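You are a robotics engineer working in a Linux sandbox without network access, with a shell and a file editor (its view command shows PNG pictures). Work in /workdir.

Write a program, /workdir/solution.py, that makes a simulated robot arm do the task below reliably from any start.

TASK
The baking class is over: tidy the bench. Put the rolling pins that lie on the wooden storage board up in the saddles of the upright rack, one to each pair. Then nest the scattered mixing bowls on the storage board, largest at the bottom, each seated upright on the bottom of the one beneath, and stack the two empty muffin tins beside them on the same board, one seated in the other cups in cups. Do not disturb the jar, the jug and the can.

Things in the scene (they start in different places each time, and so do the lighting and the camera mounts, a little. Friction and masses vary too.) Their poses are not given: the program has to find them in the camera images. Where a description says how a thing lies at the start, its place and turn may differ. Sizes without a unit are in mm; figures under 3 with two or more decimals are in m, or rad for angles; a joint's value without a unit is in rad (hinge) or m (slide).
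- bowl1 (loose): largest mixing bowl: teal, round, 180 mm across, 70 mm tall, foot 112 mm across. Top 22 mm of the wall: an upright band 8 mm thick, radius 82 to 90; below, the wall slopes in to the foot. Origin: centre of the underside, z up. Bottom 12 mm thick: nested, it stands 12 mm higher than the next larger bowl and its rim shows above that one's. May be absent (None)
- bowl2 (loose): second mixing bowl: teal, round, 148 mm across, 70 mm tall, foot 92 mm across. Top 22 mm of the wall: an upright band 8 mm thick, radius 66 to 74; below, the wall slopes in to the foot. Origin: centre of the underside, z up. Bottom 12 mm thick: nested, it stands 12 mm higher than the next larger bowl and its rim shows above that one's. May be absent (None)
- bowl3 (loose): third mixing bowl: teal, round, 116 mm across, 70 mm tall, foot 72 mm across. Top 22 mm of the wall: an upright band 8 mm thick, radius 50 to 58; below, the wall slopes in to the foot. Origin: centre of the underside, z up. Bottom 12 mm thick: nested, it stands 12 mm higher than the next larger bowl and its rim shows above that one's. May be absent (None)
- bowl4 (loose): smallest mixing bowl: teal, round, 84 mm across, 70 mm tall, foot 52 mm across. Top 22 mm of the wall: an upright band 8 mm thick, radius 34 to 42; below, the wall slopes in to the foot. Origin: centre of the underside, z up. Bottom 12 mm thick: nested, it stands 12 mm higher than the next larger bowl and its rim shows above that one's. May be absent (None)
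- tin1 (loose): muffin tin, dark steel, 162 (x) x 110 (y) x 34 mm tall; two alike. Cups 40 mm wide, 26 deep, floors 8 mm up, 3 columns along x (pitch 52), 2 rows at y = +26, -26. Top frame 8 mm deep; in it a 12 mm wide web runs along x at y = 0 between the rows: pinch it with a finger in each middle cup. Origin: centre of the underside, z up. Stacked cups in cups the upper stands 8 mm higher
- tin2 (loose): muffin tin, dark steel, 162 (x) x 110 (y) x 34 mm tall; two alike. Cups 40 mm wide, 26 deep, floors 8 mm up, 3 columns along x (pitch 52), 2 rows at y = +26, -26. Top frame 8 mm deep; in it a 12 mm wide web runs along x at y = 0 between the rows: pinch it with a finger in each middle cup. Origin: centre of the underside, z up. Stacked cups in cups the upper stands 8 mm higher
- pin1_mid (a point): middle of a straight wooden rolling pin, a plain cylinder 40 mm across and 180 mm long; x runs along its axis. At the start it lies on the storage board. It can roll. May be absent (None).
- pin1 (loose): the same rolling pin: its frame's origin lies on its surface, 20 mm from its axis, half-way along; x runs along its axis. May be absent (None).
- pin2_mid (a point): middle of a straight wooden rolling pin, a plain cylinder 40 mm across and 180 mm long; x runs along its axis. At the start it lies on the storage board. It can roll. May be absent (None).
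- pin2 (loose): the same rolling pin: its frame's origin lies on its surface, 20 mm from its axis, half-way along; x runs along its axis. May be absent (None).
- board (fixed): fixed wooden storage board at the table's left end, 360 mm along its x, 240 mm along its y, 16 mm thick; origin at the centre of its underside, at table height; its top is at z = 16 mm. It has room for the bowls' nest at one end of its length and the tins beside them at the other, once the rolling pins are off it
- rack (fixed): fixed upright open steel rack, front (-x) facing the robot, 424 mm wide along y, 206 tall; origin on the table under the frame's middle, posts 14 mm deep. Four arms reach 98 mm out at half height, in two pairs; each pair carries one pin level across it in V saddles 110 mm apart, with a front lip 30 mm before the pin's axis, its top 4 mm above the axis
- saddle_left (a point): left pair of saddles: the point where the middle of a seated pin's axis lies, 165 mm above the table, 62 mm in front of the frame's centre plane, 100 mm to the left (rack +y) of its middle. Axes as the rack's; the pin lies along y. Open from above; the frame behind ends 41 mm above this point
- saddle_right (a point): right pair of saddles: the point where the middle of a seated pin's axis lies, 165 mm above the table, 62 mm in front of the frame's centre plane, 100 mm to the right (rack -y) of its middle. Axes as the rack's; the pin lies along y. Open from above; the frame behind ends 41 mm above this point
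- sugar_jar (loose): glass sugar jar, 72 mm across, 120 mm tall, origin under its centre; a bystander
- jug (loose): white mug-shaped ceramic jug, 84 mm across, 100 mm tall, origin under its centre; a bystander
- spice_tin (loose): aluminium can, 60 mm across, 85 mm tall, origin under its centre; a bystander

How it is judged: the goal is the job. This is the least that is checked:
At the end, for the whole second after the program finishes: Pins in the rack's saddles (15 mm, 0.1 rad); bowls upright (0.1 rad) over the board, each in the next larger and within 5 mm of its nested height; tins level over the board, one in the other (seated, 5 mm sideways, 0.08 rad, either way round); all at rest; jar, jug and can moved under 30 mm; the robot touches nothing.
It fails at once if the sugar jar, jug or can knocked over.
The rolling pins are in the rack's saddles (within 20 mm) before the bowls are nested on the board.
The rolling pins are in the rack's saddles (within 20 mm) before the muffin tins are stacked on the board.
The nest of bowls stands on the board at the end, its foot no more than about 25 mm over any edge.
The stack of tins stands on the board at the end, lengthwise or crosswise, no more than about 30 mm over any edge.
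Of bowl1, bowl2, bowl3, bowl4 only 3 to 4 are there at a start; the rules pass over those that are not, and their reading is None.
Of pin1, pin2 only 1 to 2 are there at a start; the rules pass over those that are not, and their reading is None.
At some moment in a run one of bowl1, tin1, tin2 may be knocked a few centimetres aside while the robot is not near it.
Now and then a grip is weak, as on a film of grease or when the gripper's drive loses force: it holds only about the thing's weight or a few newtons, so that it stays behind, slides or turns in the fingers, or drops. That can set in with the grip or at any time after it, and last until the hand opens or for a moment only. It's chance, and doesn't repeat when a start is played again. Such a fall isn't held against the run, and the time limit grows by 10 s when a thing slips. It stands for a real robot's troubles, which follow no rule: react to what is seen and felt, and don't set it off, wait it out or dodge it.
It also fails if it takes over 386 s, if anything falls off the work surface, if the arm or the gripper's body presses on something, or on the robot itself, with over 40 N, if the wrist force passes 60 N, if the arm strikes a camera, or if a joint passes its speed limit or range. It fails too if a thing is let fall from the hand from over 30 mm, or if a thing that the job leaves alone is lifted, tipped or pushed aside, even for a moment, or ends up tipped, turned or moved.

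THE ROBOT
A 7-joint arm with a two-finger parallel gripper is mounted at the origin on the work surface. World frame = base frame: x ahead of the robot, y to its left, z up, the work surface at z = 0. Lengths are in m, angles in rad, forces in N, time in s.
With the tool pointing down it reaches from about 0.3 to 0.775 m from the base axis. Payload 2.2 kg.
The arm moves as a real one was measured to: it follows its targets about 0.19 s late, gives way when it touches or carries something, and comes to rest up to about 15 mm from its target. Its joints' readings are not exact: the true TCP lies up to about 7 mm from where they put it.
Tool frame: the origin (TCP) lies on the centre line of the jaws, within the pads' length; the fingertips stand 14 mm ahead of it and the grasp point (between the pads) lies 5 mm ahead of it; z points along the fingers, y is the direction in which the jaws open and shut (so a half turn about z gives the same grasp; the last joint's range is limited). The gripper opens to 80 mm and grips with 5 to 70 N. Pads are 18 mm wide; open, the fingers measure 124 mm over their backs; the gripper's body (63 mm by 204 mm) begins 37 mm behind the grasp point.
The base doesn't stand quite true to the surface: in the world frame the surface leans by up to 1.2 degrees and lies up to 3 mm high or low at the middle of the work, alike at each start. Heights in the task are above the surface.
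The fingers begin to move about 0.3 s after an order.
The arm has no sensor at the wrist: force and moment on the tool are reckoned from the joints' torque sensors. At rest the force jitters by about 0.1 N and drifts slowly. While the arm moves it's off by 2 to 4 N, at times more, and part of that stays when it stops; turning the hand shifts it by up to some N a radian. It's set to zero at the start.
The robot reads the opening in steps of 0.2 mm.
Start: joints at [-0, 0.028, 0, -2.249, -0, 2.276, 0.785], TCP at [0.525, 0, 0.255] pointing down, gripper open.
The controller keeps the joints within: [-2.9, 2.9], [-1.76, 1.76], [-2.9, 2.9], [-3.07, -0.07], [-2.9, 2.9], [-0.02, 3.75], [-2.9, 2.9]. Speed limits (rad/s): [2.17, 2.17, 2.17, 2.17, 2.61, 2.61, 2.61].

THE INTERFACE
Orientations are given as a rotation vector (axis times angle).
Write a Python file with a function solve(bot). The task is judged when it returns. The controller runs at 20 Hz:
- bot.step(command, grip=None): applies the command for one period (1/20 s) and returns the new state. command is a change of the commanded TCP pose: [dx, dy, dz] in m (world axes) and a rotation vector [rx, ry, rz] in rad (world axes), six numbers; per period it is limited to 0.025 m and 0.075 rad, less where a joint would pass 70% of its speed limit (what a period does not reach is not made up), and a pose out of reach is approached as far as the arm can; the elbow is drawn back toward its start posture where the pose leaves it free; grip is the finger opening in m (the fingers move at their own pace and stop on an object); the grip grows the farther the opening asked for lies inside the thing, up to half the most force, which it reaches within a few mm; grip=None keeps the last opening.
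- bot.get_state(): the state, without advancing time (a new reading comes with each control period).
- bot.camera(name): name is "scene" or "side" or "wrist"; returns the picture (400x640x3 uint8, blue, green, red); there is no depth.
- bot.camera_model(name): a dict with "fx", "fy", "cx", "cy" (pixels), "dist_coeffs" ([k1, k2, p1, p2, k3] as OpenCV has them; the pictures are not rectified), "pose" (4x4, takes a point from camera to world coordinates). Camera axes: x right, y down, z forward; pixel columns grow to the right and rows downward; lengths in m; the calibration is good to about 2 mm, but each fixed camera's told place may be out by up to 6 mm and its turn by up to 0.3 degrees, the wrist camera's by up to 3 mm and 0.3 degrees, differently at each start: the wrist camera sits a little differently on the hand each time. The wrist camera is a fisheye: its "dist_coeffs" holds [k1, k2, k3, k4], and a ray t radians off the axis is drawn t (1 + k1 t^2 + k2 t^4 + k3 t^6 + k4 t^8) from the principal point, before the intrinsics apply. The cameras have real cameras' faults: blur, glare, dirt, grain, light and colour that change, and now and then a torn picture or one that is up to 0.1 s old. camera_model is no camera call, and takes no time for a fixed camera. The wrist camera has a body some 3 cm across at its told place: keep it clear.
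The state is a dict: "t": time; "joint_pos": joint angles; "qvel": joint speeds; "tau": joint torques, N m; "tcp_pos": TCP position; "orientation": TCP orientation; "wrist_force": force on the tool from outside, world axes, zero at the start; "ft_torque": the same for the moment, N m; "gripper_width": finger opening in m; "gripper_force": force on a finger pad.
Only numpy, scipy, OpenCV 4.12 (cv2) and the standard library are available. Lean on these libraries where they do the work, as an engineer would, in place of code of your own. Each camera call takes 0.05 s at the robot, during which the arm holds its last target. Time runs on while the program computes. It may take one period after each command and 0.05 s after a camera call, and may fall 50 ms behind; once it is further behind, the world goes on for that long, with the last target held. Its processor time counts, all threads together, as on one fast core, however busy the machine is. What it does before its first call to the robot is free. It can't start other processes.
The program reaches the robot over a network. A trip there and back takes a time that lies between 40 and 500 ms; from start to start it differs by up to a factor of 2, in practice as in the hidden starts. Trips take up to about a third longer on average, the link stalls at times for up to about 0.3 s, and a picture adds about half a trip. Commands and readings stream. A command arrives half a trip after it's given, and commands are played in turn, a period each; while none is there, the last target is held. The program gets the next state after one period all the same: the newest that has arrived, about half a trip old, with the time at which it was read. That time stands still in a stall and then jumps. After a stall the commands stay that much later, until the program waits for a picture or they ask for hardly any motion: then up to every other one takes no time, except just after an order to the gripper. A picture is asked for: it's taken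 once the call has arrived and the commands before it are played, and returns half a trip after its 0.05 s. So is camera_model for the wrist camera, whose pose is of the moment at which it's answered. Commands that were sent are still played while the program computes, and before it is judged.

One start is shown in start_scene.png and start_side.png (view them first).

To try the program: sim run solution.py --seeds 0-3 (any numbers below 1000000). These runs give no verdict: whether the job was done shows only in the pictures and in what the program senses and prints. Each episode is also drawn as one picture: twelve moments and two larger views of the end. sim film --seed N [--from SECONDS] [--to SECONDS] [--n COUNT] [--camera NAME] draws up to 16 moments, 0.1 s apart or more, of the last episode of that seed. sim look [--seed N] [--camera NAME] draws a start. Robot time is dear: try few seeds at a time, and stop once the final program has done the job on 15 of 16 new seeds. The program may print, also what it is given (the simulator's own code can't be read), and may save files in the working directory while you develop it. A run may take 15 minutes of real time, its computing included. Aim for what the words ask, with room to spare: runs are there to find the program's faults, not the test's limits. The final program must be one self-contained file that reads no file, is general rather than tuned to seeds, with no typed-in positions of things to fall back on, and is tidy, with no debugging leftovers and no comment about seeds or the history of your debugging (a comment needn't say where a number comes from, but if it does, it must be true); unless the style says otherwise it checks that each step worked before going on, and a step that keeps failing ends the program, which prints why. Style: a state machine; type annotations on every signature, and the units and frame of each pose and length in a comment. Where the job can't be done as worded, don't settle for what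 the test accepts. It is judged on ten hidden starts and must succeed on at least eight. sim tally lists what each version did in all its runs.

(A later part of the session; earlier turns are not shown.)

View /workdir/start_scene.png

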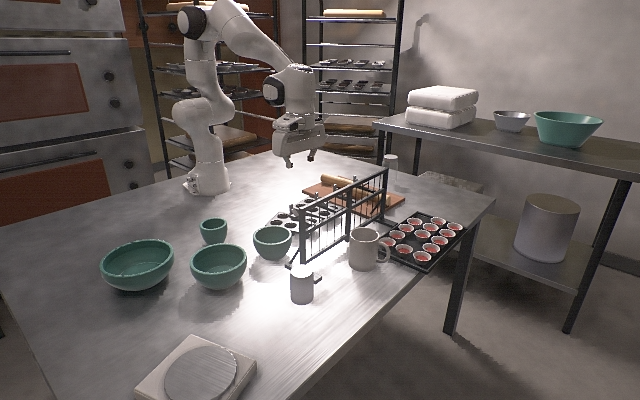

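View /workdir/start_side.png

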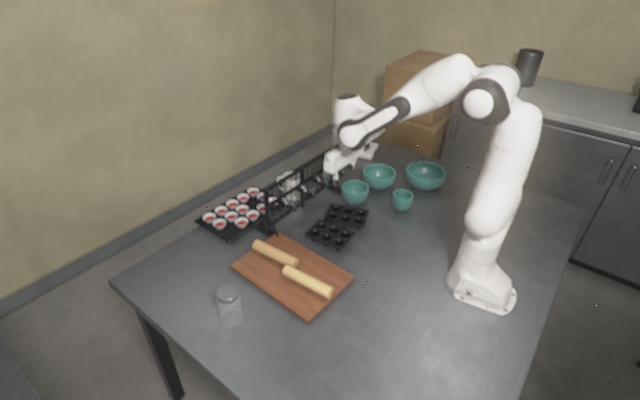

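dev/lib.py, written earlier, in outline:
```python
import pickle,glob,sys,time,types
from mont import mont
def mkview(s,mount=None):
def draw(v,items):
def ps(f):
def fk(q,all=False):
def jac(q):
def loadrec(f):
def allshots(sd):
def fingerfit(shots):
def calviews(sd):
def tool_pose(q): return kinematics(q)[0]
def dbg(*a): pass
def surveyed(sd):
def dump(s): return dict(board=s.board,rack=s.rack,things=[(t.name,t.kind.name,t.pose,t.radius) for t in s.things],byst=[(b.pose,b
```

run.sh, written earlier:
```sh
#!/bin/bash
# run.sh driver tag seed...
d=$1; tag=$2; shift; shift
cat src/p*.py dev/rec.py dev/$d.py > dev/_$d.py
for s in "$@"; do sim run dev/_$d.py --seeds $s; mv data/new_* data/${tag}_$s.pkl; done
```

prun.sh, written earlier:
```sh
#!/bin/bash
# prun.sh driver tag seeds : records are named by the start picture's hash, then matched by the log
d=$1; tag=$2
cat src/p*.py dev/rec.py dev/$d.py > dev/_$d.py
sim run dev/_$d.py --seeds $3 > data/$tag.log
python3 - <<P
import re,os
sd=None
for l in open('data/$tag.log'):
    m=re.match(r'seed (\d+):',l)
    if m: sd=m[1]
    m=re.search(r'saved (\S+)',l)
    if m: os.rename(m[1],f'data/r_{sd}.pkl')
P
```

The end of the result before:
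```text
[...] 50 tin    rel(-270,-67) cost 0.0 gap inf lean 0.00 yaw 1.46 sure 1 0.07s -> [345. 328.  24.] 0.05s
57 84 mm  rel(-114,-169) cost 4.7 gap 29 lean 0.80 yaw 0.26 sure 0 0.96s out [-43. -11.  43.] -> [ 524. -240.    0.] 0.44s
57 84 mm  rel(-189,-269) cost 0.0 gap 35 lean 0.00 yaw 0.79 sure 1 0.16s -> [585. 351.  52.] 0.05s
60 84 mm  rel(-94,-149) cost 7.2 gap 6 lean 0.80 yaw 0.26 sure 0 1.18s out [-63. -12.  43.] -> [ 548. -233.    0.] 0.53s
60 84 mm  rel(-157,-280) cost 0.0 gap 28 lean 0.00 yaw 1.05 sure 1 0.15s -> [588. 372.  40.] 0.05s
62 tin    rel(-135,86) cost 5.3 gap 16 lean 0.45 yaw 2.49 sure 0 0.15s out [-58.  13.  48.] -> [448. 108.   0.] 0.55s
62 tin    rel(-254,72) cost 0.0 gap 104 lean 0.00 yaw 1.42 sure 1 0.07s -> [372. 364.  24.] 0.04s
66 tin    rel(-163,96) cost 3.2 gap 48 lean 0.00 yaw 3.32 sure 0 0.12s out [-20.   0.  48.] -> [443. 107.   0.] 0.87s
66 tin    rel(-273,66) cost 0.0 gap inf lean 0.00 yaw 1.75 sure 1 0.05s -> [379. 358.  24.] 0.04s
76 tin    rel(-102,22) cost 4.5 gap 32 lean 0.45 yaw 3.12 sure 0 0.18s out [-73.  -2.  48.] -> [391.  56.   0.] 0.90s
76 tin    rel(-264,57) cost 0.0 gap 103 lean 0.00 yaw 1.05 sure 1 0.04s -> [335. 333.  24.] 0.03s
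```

```bash
cd /workdir && export OMP_NUM_THREADS=1 OPENBLAS_NUM_THREADS=1; cd dev; python3 - <<'E'
from lib import *
import cProfile,pstats,os
v=surveyed(16)
for k in range(3):
    a=os.times();read_scene(**v);b=os.times();print('user %.1f sys %.1f'%(b[0]-a[0],b[1]-a[1]))
cProfile.run('read_scene(**v)','/tmp/p');pstats.Stats('/tmp/p').sort_stats('tottime').print_stats(8)
E
cd ..; dev/prun.sh full f4 7,38; cat data/f4.log | cut -c1-150
```

```text
user 5.0 sys 9.2
user 6.8 sys 10.6
user 5.0 sys 6.4
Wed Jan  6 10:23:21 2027    /tmp/p

         1016125 function calls (1016065 primitive calls) in 14.029 seconds

   Ordered by: internal time
   List reduced from 327 to 8 due to restriction <8>

   ncalls  tottime  percall  cumtime  percall filename:lineno(function)
    13985    8.796    0.001    8.796    0.001 {method 'reduce' of 'numpy.ufunc' objects}
      588    1.241    0.002    1.241    0.002 {built-in method scipy.fft._pocketfft.pypocketfft.c2c}
      108    0.455    0.004    0.455    0.004 {warpPerspective}
      948    0.277    0.000    0.917    0.001 sol:372(measure_edges)
       52    0.160    0.003    2.828    0.054 sol:403(refine)
       48    0.118    0.002    0.341    0.007 sol:315(edge_directions)
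     3232    0.106    0.000    0.106    0.000 {remap}


seed 7: ran (156.28 s, 17.82 s of it while the program computed)
  peaks (forces smoothed over 0.04 s; joint_speed as a share of its limit): {'wrist_N': 10.97, 'joint_speed': 0.57}
  printed:
       15.2 fingers  (0.4,-0.5,-0.1) yaw 0.002 tilt 0.000 q 0.66 s 6.00
       15.2 found pin (562.4,323.4,35.8) yaw 1.814 tilt 0.000 q 0.90 s 2.00
       15.2 found pin (384.2,361.6,36.3) yaw 0.246 tilt 0.000 q 0.85 s 2.00
       15.2 found tin (410.3,-126.8,0.6) yaw 2.179 tilt 0.001 q 0.87 s 1.38
       15.2 found tin (538.0,18.5,0.4) yaw 0.424 tilt 0.000 q 0.78 s 2.00
       15.2 found 148 mm (332.7,-317.7,0.2) yaw -0.000 tilt 0.001 q 0.87 s 1.37
       15.2 found 180 mm (565.1,-408.8,0.1) yaw -0.000 tilt 0.000 q 0.86 s 1.69
       15.2 found 84 mm  (632.4,-97.5,0.1) yaw 0.000 tilt 0.000 q 0.84 s 1.24
       15.2 byst  [851.0 282.6 60.3]
       15.2 byst  [745.4 -233.5 57.1]
       15.2 byst  [498.5 526.5 55.0]
     15.2 s  found pins: 2, bowls: 3, tins: 2
       26.8 measure pin (562.5,323.4,33.5) yaw 1.816 tilt 0.045 q 0.94 s 1.00
       26.8 grip pin [562.4 323.7 41.1 -0.2 -0.1 1816.2 0.0]
       33.9 closed pin [39.1 35.0 -0.3 0.1 0.7 5.0 2.1 3.1 -3.3 -0.3 0.4]
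       35.3 hold pin (564.8,325.3,50.5) yaw 1.822 tilt 0.017 q 0.76 s 0.39 [-0.1 -0.4 -1.4 0.1 6.3 -2.7]
       35.3 place pin [644.3 136.4 170.4 7.2 -349.9 1591.5 0.0]
       39.0 hold pin (647.5,136.2,206.9) yaw 1.594 tilt 0.341 q 0.86 s 0.39 [-0.3 -0.4 -1.3 0.2 2.3 -0.3]
       41.5 lined pin [-0.8 1.5 20.8 0.3 1.5 2.2]
       43.1 down pin [0.0 0.6 0.0 0.5 -2.7 -2.6 -0.3 -5.1 1.1 0.2 39.1]
       47.7 measure pin (646.0,136.4,166.9) yaw 1.592 tilt 0.014 q 0.92 s 1.00
     47.7 s  the pin is in place
       51.1 measure pin (386.3,362.4,36.5) yaw 0.248 tilt 0.029 q 0.91 s 1.00
       51.1 grip pin [385.7 362.2 40.9 -0.0 0.2 3389.1 0.1]
       58.1 closed pin [39.1 35.0 -0.5 -0.4 0.6 -3.9 -4.9 -8.9 -3.8 -2.7 0.5]
       59.6 hold pin (386.9,363.0,51.6) yaw -2.897 tilt 0.001 q 0.78 s 0.36 [1.0 -0.5 -2.0 0.2 9.3 -7.2]
       59.6 place pin [648.4 -63.1 170.3 7.2 -349.9 1591.5 0.0]
       64.7 hold pin (650.3,-58.7,213.1) yaw 1.588 tilt 0.356 q 0.87 s 0.34 [1.4 -0.5 2.0 -0.0 -24.8 -6.3]
       67.6 lined pin [0.7 0.1 20.1 -0.3 0.7 -0.2]
       68.8 down pin [1.0 -1.5 0.3 6.6 6.5 4.8 -2.5 -8.2 1.0 4.0 39.1]
       69.7 down pin [0.0 -1.8 0.2 6.3 5.6 -0.9 -0.0 -10.1 0.3 7.7 39.1]
       74.3 measure pin (649.4,-61.4,168.3) yaw 1.592 tilt 0.024 q 0.95 s 1.00
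     74.3 s  the pin is in place
       77.4 measure pin (646.5,136.7,167.2) yaw 1.593 tilt 0.001 q 0.96 s 1.00
       77.4 measure pin (648.7,-57.0,174.7) yaw 1.594 tilt 0.009 q 0.83 s 0.84
       81.5 measure 180 mm (565.4,-408.3,0.3) yaw -0.000 tilt 0.004 q 0.88 s 1.00
       81.5 grip 180 mm [522.6 -333.8 66.3 -0.2 0.3 523.6 0.0]
       88.4 closed 180 mm [9.6 34.3 0.4 0.3 1.6 3.5 -1.5 1.5 -0.7 0.6 2.2]
       89.9 hold 180 mm (566.5,-409.4,11.9) yaw -0.004 tilt 0.001 q 0.86 s 0.10 [-0.2 -0.3 0.3 0.8 -3.7 4.3]
       89.9 place 180 mm [501.7 380.4 83.6 -0.0 -0.0 1047.2 0.0]
       96.3 hold 180 mm (574.6,329.6,88.5) yaw 0.514 tilt 0.025 q 0.85 s 0.10 [-0.2 -0.2 0.2 1.4 -3.9 4.1]
       99.5 lined 180 mm [0.9 0.6 13.3 -3.3 -3.8 7.1]
       100.8 down 180 mm [0.0 0.5 0.4 0.4 -5.8 -8.2 5.0 -3.0 2.4 1.4 9.4]
       104.9 measure 180 mm (575.7,335.7,17.0) yaw 0.000 tilt 0.011 q 0.92 s 0.95
    104.9 s  the 180 mm bowl is in place
       109.4 measure 148 mm (332.7,-317.4,0.3) yaw -0.000 tilt 0.012 q 0.89 s 1.00
       109.4 grip 148 mm [298.3 -256.4 73.5 -0.4 0.7 523.6 0.0]
       115.8 closed 148 mm [9.1 33.4 -0.5 -0.9 0.4 -0.3 -0.8 9.2 -1.0 1.7 -1.1]
       117.7 hold 148 mm (336.4,-316.6,15.5) yaw 0.035 tilt 0.026 q 0.84 s 0.16 [1.4 -0.9 0.4 -3.9 -26.2 -22.0]
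       117.7 place 148 mm [514.5 370.5 101.4 -0.0 -0.0 1047.2 0.0]
       123.3 hold 148 mm (577.4,332.1,98.0) yaw 0.545 tilt 0.044 q 0.86 s 0.17 [1.3 -0.8 0.4 -3.3 -26.7 -21.4]
       123.3 nest 180 mm (575.7,337.3,16.2) yaw 0.000 tilt 0.000 q 0.84 s 0.40
       126.5 lined 148 mm [-0.5 -0.1 14.2 -3.4 3.2 -1.1]
       127.8 down 148 mm [0.0 -0.2 0.2 1.3 -7.3 -4.3 0.4 -3.0 1.1 0.6 9.1]
       131.8 measure 148 mm (576.5,338.5,30.5) yaw 0.000 tilt 0.009 q 0.93 s 0.99
       131.8 nest 180 mm (575.5,335.9,17.1) yaw 0.000 tilt 0.001 q 0.93 s 1.00
    131.8 s  the 148 mm bowl is in place
       136.0 measure 84 mm  (633.5,-97.1,1.6) yaw -0.000 tilt 0.004 q 0.85 s 0.53
    136.0 s  LOCATE failed: there is no room to grip the 84 mm bowl
       143.0 measure 84 mm  (633.2,-96.6,1.7) yaw 0.000 tilt 0.009 q 0.84 s 0.42
    143.0 s  LOCATE failed: there is no room to grip the 84 mm bowl
       146.8 measure 84 mm  (633.2,-97.5,2.0) yaw -0.000 tilt 0.008 q 0.85 s 0.44
    146.8 s  LOCATE failed: there is no room to grip the 84 mm bowl
       150.4 measure 84 mm  (633.2,-97.4,1.2) yaw -0.000 tilt 0.008 q 0.87 s 0.44
    150.4 s  LOCATE failed: there is no room to grip the 84 mm bowl
       153.9 measure 84 mm  (633.2,-97.5,1.4) yaw -0.000 tilt 0.009 q 0.84 s 0.44
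    153.9 s  LOCATE failed: there is no room to grip the 84 mm bowl
    153.9 s  giving up, as that keeps failing
    saved data/new_1799231783408_82878371.pkl
seed 38: ran (308.02 s, 26.21 s of it while the program computed)
  peaks (forces smoothed over 0.04 s; joint_speed as a share of its limit): {'wrist_N': 9.84, 'joint_speed': 0.68}
  printed:
       15.9 fingers  (-0.3,0.2,-1.4) yaw 0.002 tilt 0.000 q 0.67 s 6.00
       15.9 found pin (397.1,342.8,36.2) yaw 2.861 tilt 0.000 q 0.91 s 2.00
       15.9 found pin (576.7,356.3,35.9) yaw 0.058 tilt 0.000 q 0.86 s 2.00
       15.9 found tin (448.8,-100.8,-0.0) yaw 1.105 tilt 0.000 q 0.86 s 1.67
       15.9 found tin (542.8,79.0,0.1) yaw 1.359 tilt 0.000 q 0.74 s 2.00
       15.9 found 180 mm (360.3,-378.0,-0.4) yaw -0.000 tilt 0.001 q 0.91 s 1.28
       15.9 found 148 mm (544.9,-440.0,-0.2) yaw -0.000 tilt 0.000 q 0.87 s 1.99
       15.9 found 116 mm (525.7,-268.4,-0.4) yaw -0.000 tilt 0.000 q 0.82 s 2.00
       15.9 found 84 mm  (619.5,-79.8,0.1) yaw 0.000 tilt 0.000 q 0.64 s 1.43
       15.9 byst  [777.9 -252.0 58.9]
       15.9 byst  [508.7 559.5 52.6]
       15.9 byst  [787.8 356.6 49.2]
       15.9 byst  [787.1 295.1 47.6]
       15.9 byst  [867.3 365.6 46.8]
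     15.9 s  found pins: 2, bowls: 4, tins: 2
       34.5 measure pin (397.3,343.3,38.3) yaw 2.859 tilt 0.056 q 0.89 s 1.00
       34.5 grip pin [396.5 343.5 41.0 0.1 0.2 2860.1 0.1]
       43.0 closed pin [39.5 4.7 -0.2 -0.4 0.6 0.6 0.8 4.2 -0.4 1.4 0.1]
       44.5 hold pin (398.2,344.9,48.0) yaw 2.857 tilt 0.007 q 0.70 s 0.40 [0.5 -0.1 1.3 0.1 6.2 8.2]
       44.5 place pin [651.6 130.9 170.3 -0.7 -350.0 1568.8 0.0]
       49.8 hold pin (655.1,132.5,206.0) yaw 1.584 tilt 0.360 q 0.89 s 0.40 [0.5 0.4 0.2 -0.2 -9.2 -0.0]
       54.0 lined pin [-3.3 -1.2 13.5 -1.4 11.2 -4.5]
       55.2 down pin [1.0 -1.0 -0.4 3.1 4.6 7.0 -2.2 -6.9 -0.4 5.1 39.1]
       56.0 down pin [0.0 -1.0 -0.4 2.9 4.6 6.0 -2.0 -7.7 -0.8 7.9 39.1]
       60.5 measure pin (653.0,131.9,169.7) yaw 1.574 tilt 0.051 q 0.88 s 1.00
     60.5 s  the pin is in place
       63.9 measure pin (580.5,356.9,35.4) yaw 0.066 tilt 0.027 q 0.92 s 1.00
       63.9 grip pin [580.0 356.8 40.7 -0.0 0.5 3205.4 0.1]
       71.3 closed pin [39.1 35.0 0.0 -0.1 0.8 2.1 1.1 1.6 -0.1 0.1 0.4]
       72.8 hold pin (582.3,359.1,50.0) yaw -3.078 tilt 0.009 q 0.76 s 0.36 [1.1 0.1 -1.1 -0.1 4.9 2.4]
       72.8 place pin [651.1 -69.2 170.5 -0.7 -350.0 1568.8 0.0]
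       77.6 hold pin (653.9,-64.3,227.9) yaw 1.575 tilt 0.352 q 0.80 s 0.35 [1.1 0.2 -1.4 0.2 -9.0 4.3]
       80.8 lined pin [0.6 -0.3 21.2 2.4 -1.1 -0.2]
       82.4 down pin [0.0 -1.5 0.2 0.7 2.7 -4.9 3.3 0.7 0.7 -0.7 39.1]
       87.0 measure pin (653.1,-67.6,168.7) yaw 1.575 tilt 0.047 q 0.85 s 1.00
     87.0 s  the pin is in place
       90.2 measure pin (649.7,-64.1,175.4) yaw 1.577 tilt 0.023 q 0.85 s 0.82
       90.2 measure pin (651.5,132.3,169.6) yaw 1.583 tilt 0.043 q 0.93 s 1.00
       94.4 measure 180 mm (360.2,-377.9,-1.2) yaw 0.000 tilt 0.007 q 0.88 s 1.00
       94.4 grip 180 mm [317.7 -303.3 65.4 0.2 -0.1 523.6 0.0]
       101.1 closed 180 mm [9.4 34.9 -0.2 -1.7 1.1 -0.1 -6.0 8.2 0.7 0.5 0.9]
       102.7 hold 180 mm (364.1,-376.2,10.5) yaw 0.032 tilt 0.018 q 0.82 s 0.10 [1.1 0.0 0.2 14.3 -14.6 -21.3]
       102.7 place 180 mm [503.7 392.7 83.1 -0.0 -0.0 1047.2 0.0]
       108.5 hold 180 mm (578.8,346.1,41.0) yaw 0.542 tilt 0.030 q 0.81 s 0.10 [1.1 0.1 0.2 15.6 -13.8 -21.4]
       110.9 lined 180 mm [-0.6 -0.4 14.6 -0.9 -0.9 -0.2]
       112.2 down 180 mm [0.0 -0.7 -0.3 3.4 -5.6 -7.8 0.7 -0.3 0.4 -0.8 9.4]
       116.7 measure 180 mm (579.2,352.6,15.8) yaw -0.000 tilt 0.025 q 0.88 s 0.99
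    116.7 s  the 180 mm bowl is in place
       121.2 measure 148 mm (545.5,-439.8,0.1) yaw 0.000 tilt 0.005 q 0.87 s 1.00
       121.2 grip 148 mm [495.8 -390.2 73.1 -0.2 -0.2 785.4 0.0]
       130.5 closed 148 mm [7.7 34.3 1.2 -1.2 0.8 -1.7 -5.4 -2.0 0.3 0.9 0.6]
       132.2 hold 148 mm (544.8,-440.6,14.3) yaw -0.014 tilt 0.015 q 0.78 s 0.14 [-0.9 -0.8 0.0 -8.7 8.1 14.9]
       132.2 place 148 mm [519.5 388.3 101.8 -0.0 -0.0 1047.2 0.0]
       139.2 hold 148 mm (578.7,346.7,100.2) yaw 0.239 tilt 0.021 q 0.80 s 0.14 [-1.1 -0.7 0.0 -9.7 1.8 17.3]
       139.2 nest 180 mm (579.8,353.5,16.0) yaw -0.000 tilt 0.000 q 0.85 s 0.39
       141.5 lined 148 mm [0.0 -1.0 18.4 -0.4 1.6 -3.8]
       142.9 down 148 mm [0.0 -0.2 -0.8 1.5 -8.4 -2.5 -2.5 0.2 -0.0 1.4 7.7]
       147.1 measure 148 mm (577.3,351.2,29.7) yaw 0.000 tilt 0.009 q 0.91 s 1.00
       147.1 nest 180 mm (577.3,350.4,16.2) yaw 0.000 tilt 0.000 q 0.81 s 1.00
    147.1 s  the nest has moved by 4 mm
    147.1 s  the 148 mm bowl is in place
       151.9 measure 116 mm (527.4,-267.4,-0.1) yaw 0.000 tilt 0.011 q 0.87 s 1.00
       151.9 grip 116 mm [480.0 -240.4 72.8 0.1 -0.3 1047.2 0.0]
       158.1 closed 116 mm [7.7 35.0 0.1 0.0 0.1 5.6 -3.8 14.8 1.6 0.8 -0.9]
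       159.6 hold 116 mm (530.7,-266.7,14.8) yaw 0.025 tilt 0.005 q 0.36 s 0.38 [0.6 0.4 -0.2 13.2 1.7 -6.7]
       159.6 place 116 mm [531.0 377.8 113.1 -0.0 -0.0 1047.2 0.0]
       164.9 hold 116 mm (581.9,348.7,114.0) yaw 0.029 tilt 0.007 q 0.34 s 0.37 [0.8 0.9 -0.2 9.7 13.9 -9.7]
       164.9 nest 180 mm (577.7,350.3,16.2) yaw -0.000 tilt 0.000 q 0.79 s 0.53
       167.3 lined 116 mm [0.5 0.0 18.8 -0.8 -1.6 -2.4]
       168.8 down 116 mm [0.0 0.4 -0.2 0.5 -7.0 -4.8 -4.8 0.6 -0.0 1.5 7.7]
       172.9 measure 116 mm (579.5,353.4,41.5) yaw -0.000 tilt 0.011 q 0.89 s 1.00
       172.9 nest 180 mm (577.2,350.4,16.3) yaw 0.000 tilt 0.000 q 0.83 s 1.00
    172.9 s  the 116 mm bowl is in place
       177.2 measure 84 mm  (618.2,-77.6,1.9) yaw 0.000 tilt 0.017 q 0.73 s 1.00
       177.2 grip 84 mm  [610.5 -40.6 70.9 0.2 -700.1 3141.6 8.6]
       186.9 closed 84 mm  [9.6 38.6 0.1 -0.0 -0.1 -3.5 0.5 -0.7 -0.8 0.9 -0.5]
       188.5 hold 84 mm  (605.0,-77.3,16.2) yaw -3.140 tilt 0.017 q 0.70 s 0.47 [-0.4 0.2 -0.2 5.0 14.7 -6.8]
       190.1 place 84 mm  [403.9 109.1 70.6 -335.5 -614.3 2641.7 1.0]
       193.4 hold 84 mm  (397.4,70.1,54.8) yaw 2.657 tilt 0.043 q 0.67 s 0.48 [-0.9 0.8 -0.2 -20.0 -1.4 9.6]
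       195.7 lined 84 mm  [-0.0 -0.1 17.2 -0.4 1.6 3.7]
       197.1 down 84 mm  [1.0 3.6 2.4 0.5 2.0 -4.7 6.2 -1.2 1.1 3.1 9.6]
       203.1 measure 84 mm  (395.7,78.9,4.3) yaw -0.000 tilt 0.014 q 0.92 s 1.00
       203.1 grip 84 mm  [368.2 105.0 77.4 11.1 -8.5 785.4 0.1]
       215.2 closed 84 mm  [8.4 36.2 0.2 1.5 1.5 -0.8 -5.4 -6.3 0.7 0.2 -0.7]
       217.3 hold 84 mm  (392.9,80.9,18.7) yaw 0.005 tilt 0.016 q 0.82 s 0.44 [1.2 -1.1 2.9 11.8 -27.5 -10.7]
       217.3 place 84 mm  [553.8 381.9 126.5 -0.0 -0.0 785.4 0.0]
       220.8 hold 84 mm  (576.4,358.1,126.0) yaw 0.009 tilt 0.035 q 0.79 s 0.44 [1.3 -1.2 2.5 11.9 -32.2 -11.3]
       220.8 nest 180 mm (577.3,350.5,16.2) yaw 0.000 tilt 0.000 q 0.84 s 0.63
       223.8 lined 84 mm  [-0.2 0.0 13.5 -0.9 1.0 -4.4]
       225.0 down 84 mm  [1.0 0.9 0.9 4.9 -0.3 -5.1 -3.4 0.5 -0.6 3.2 8.4]
       225.8 down 84 mm  [0.0 1.1 1.2 4.8 -0.5 -7.2 -2.8 -0.4 -0.3 3.5 8.4]
       230.1 measure 84 mm  (580.9,354.8,55.0) yaw -0.000 tilt 0.015 q 0.88 s 1.00
       230.1 nest 180 mm (577.1,350.2,16.3) yaw -0.000 tilt 0.000 q 0.85 s 1.00
    230.1 s  the 84 mm bowl is in place
       233.8 measure tin (449.5,-100.7,0.2) yaw 1.105 tilt 0.003 q 0.87 s 1.00
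       233.8 grip tin [449.5 -100.8 34.1 0.0 0.1 1105.7 0.0]
       240.6 closed tin [11.6 35.0 -0.1 -0.5 0.1 3.1 1.1 5.8 -0.7 0.3 1.4]
       242.4 hold tin (452.0,-99.8,13.1) yaw 1.109 tilt 0.009 q 0.70 s 0.48 [0.7 0.2 -0.0 -5.3 -3.8 1.2]
       242.4 place tin [370.9 337.8 50.1 3.6 5.4 1603.5 0.0]
       247.1 hold tin (371.4,335.0,46.6) yaw 1.605 tilt 0.024 q 0.71 s 0.47 [-0.4 0.2 -0.6 8.3 -11.0 0.5]
       249.0 lined tin [-0.3 0.1 15.8 -4.2 -2.0 4.5]
       250.4 down tin [1.0 -0.4 -0.5 0.9 -5.6 -2.2 -1.0 -1.0 0.3 2.3 11.6]
       254.4 measure tin (371.2,337.9,14.2) yaw 1.602 tilt 0.008 q 0.83 s 1.00
    254.4 s  the tin is in place
       257.6 measure tin (543.0,79.5,0.1) yaw 1.351 tilt 0.013 q 0.74 s 1.00
       257.6 grip tin [523.3 110.7 34.0 -0.4 0.2 2926.4 3.1]
       264.8 closed tin [14.8 33.3 0.5 1.0 0.5 8.5 -0.3 -2.9 -0.4 0.6 0.9]
       266.3 hold tin (546.7,81.4,10.4) yaw 1.365 tilt 0.015 q 0.62 s 0.28 [-1.6 -0.5 1.5 6.7 17.4 -12.1]
       266.3 place tin [432.7 110.6 36.0 2.9 -18.4 2926.4 1.0]
       268.9 hold tin (453.6,77.5,46.9) yaw 1.360 tilt 0.014 q 0.67 s 0.28 [-0.1 -0.0 0.2 5.4 7.0 2.4]
       271.8 lined tin [0.2 0.7 15.0 2.7 0.1 1.2]
       273.2 down tin [0.0 -1.3 -0.1 -2.0 1.9 -0.0 0.4 -0.4 1.4 1.0 14.8]
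       278.2 measure tin (452.8,77.6,-0.6) yaw 1.368 tilt 0.006 q 0.83 s 1.00
       278.2 grip tin [453.0 77.9 33.8 -0.2 0.2 1368.1 0.0]
       285.2 closed tin [11.6 35.0 -0.4 0.1 0.5 -0.7 0.8 8.1 1.3 -0.8 0.1]
       286.9 hold tin (454.9,79.5,13.2) yaw 1.374 tilt 0.004 q 0.71 s 0.48 [0.6 0.6 -0.5 8.8 -1.3 3.0]
       286.9 place tin [370.5 337.9 58.0 1.6 -8.8 1605.2 0.0]
       290.7 hold tin (371.4,337.1,63.8) yaw 1.611 tilt 0.010 q 0.66 s 0.47 [0.1 0.0 -0.6 0.2 -8.4 -1.4]
       292.4 lined tin [-0.7 0.1 36.1 -0.9 0.5 -0.5]
       294.5 down tin [0.0 -0.7 -0.3 6.6 -3.4 -3.4 -1.0 -0.3 -0.9 1.8 11.6]
       298.6 measure tin (370.3,339.8,26.6) yaw 1.602 tilt 0.020 q 0.82 s 1.00
    298.6 s  the tin is in place
       300.1 measure tin (370.4,339.7,26.3) yaw 1.603 tilt 0.018 q 0.83 s 1.00
       302.5 measure 84 mm  (578.6,357.5,55.3) yaw 0.000 tilt 0.036 q 0.86 s 1.00
       306.1 measure pin (650.8,-66.3,172.8) yaw 1.568 tilt 0.001 q 0.81 s 0.84
       306.1 measure pin (651.6,131.8,169.7) yaw 1.582 tilt 0.039 q 0.91 s 1.00
    306.1 s  the bench is tidy
    saved data/new_1799232501509_82128876.pkl
seed 7 drawn, picture: /workdir/pics/film_43_7.png
seed 38 drawn, picture: /workdir/pics/film_43_38.png
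2 run
```

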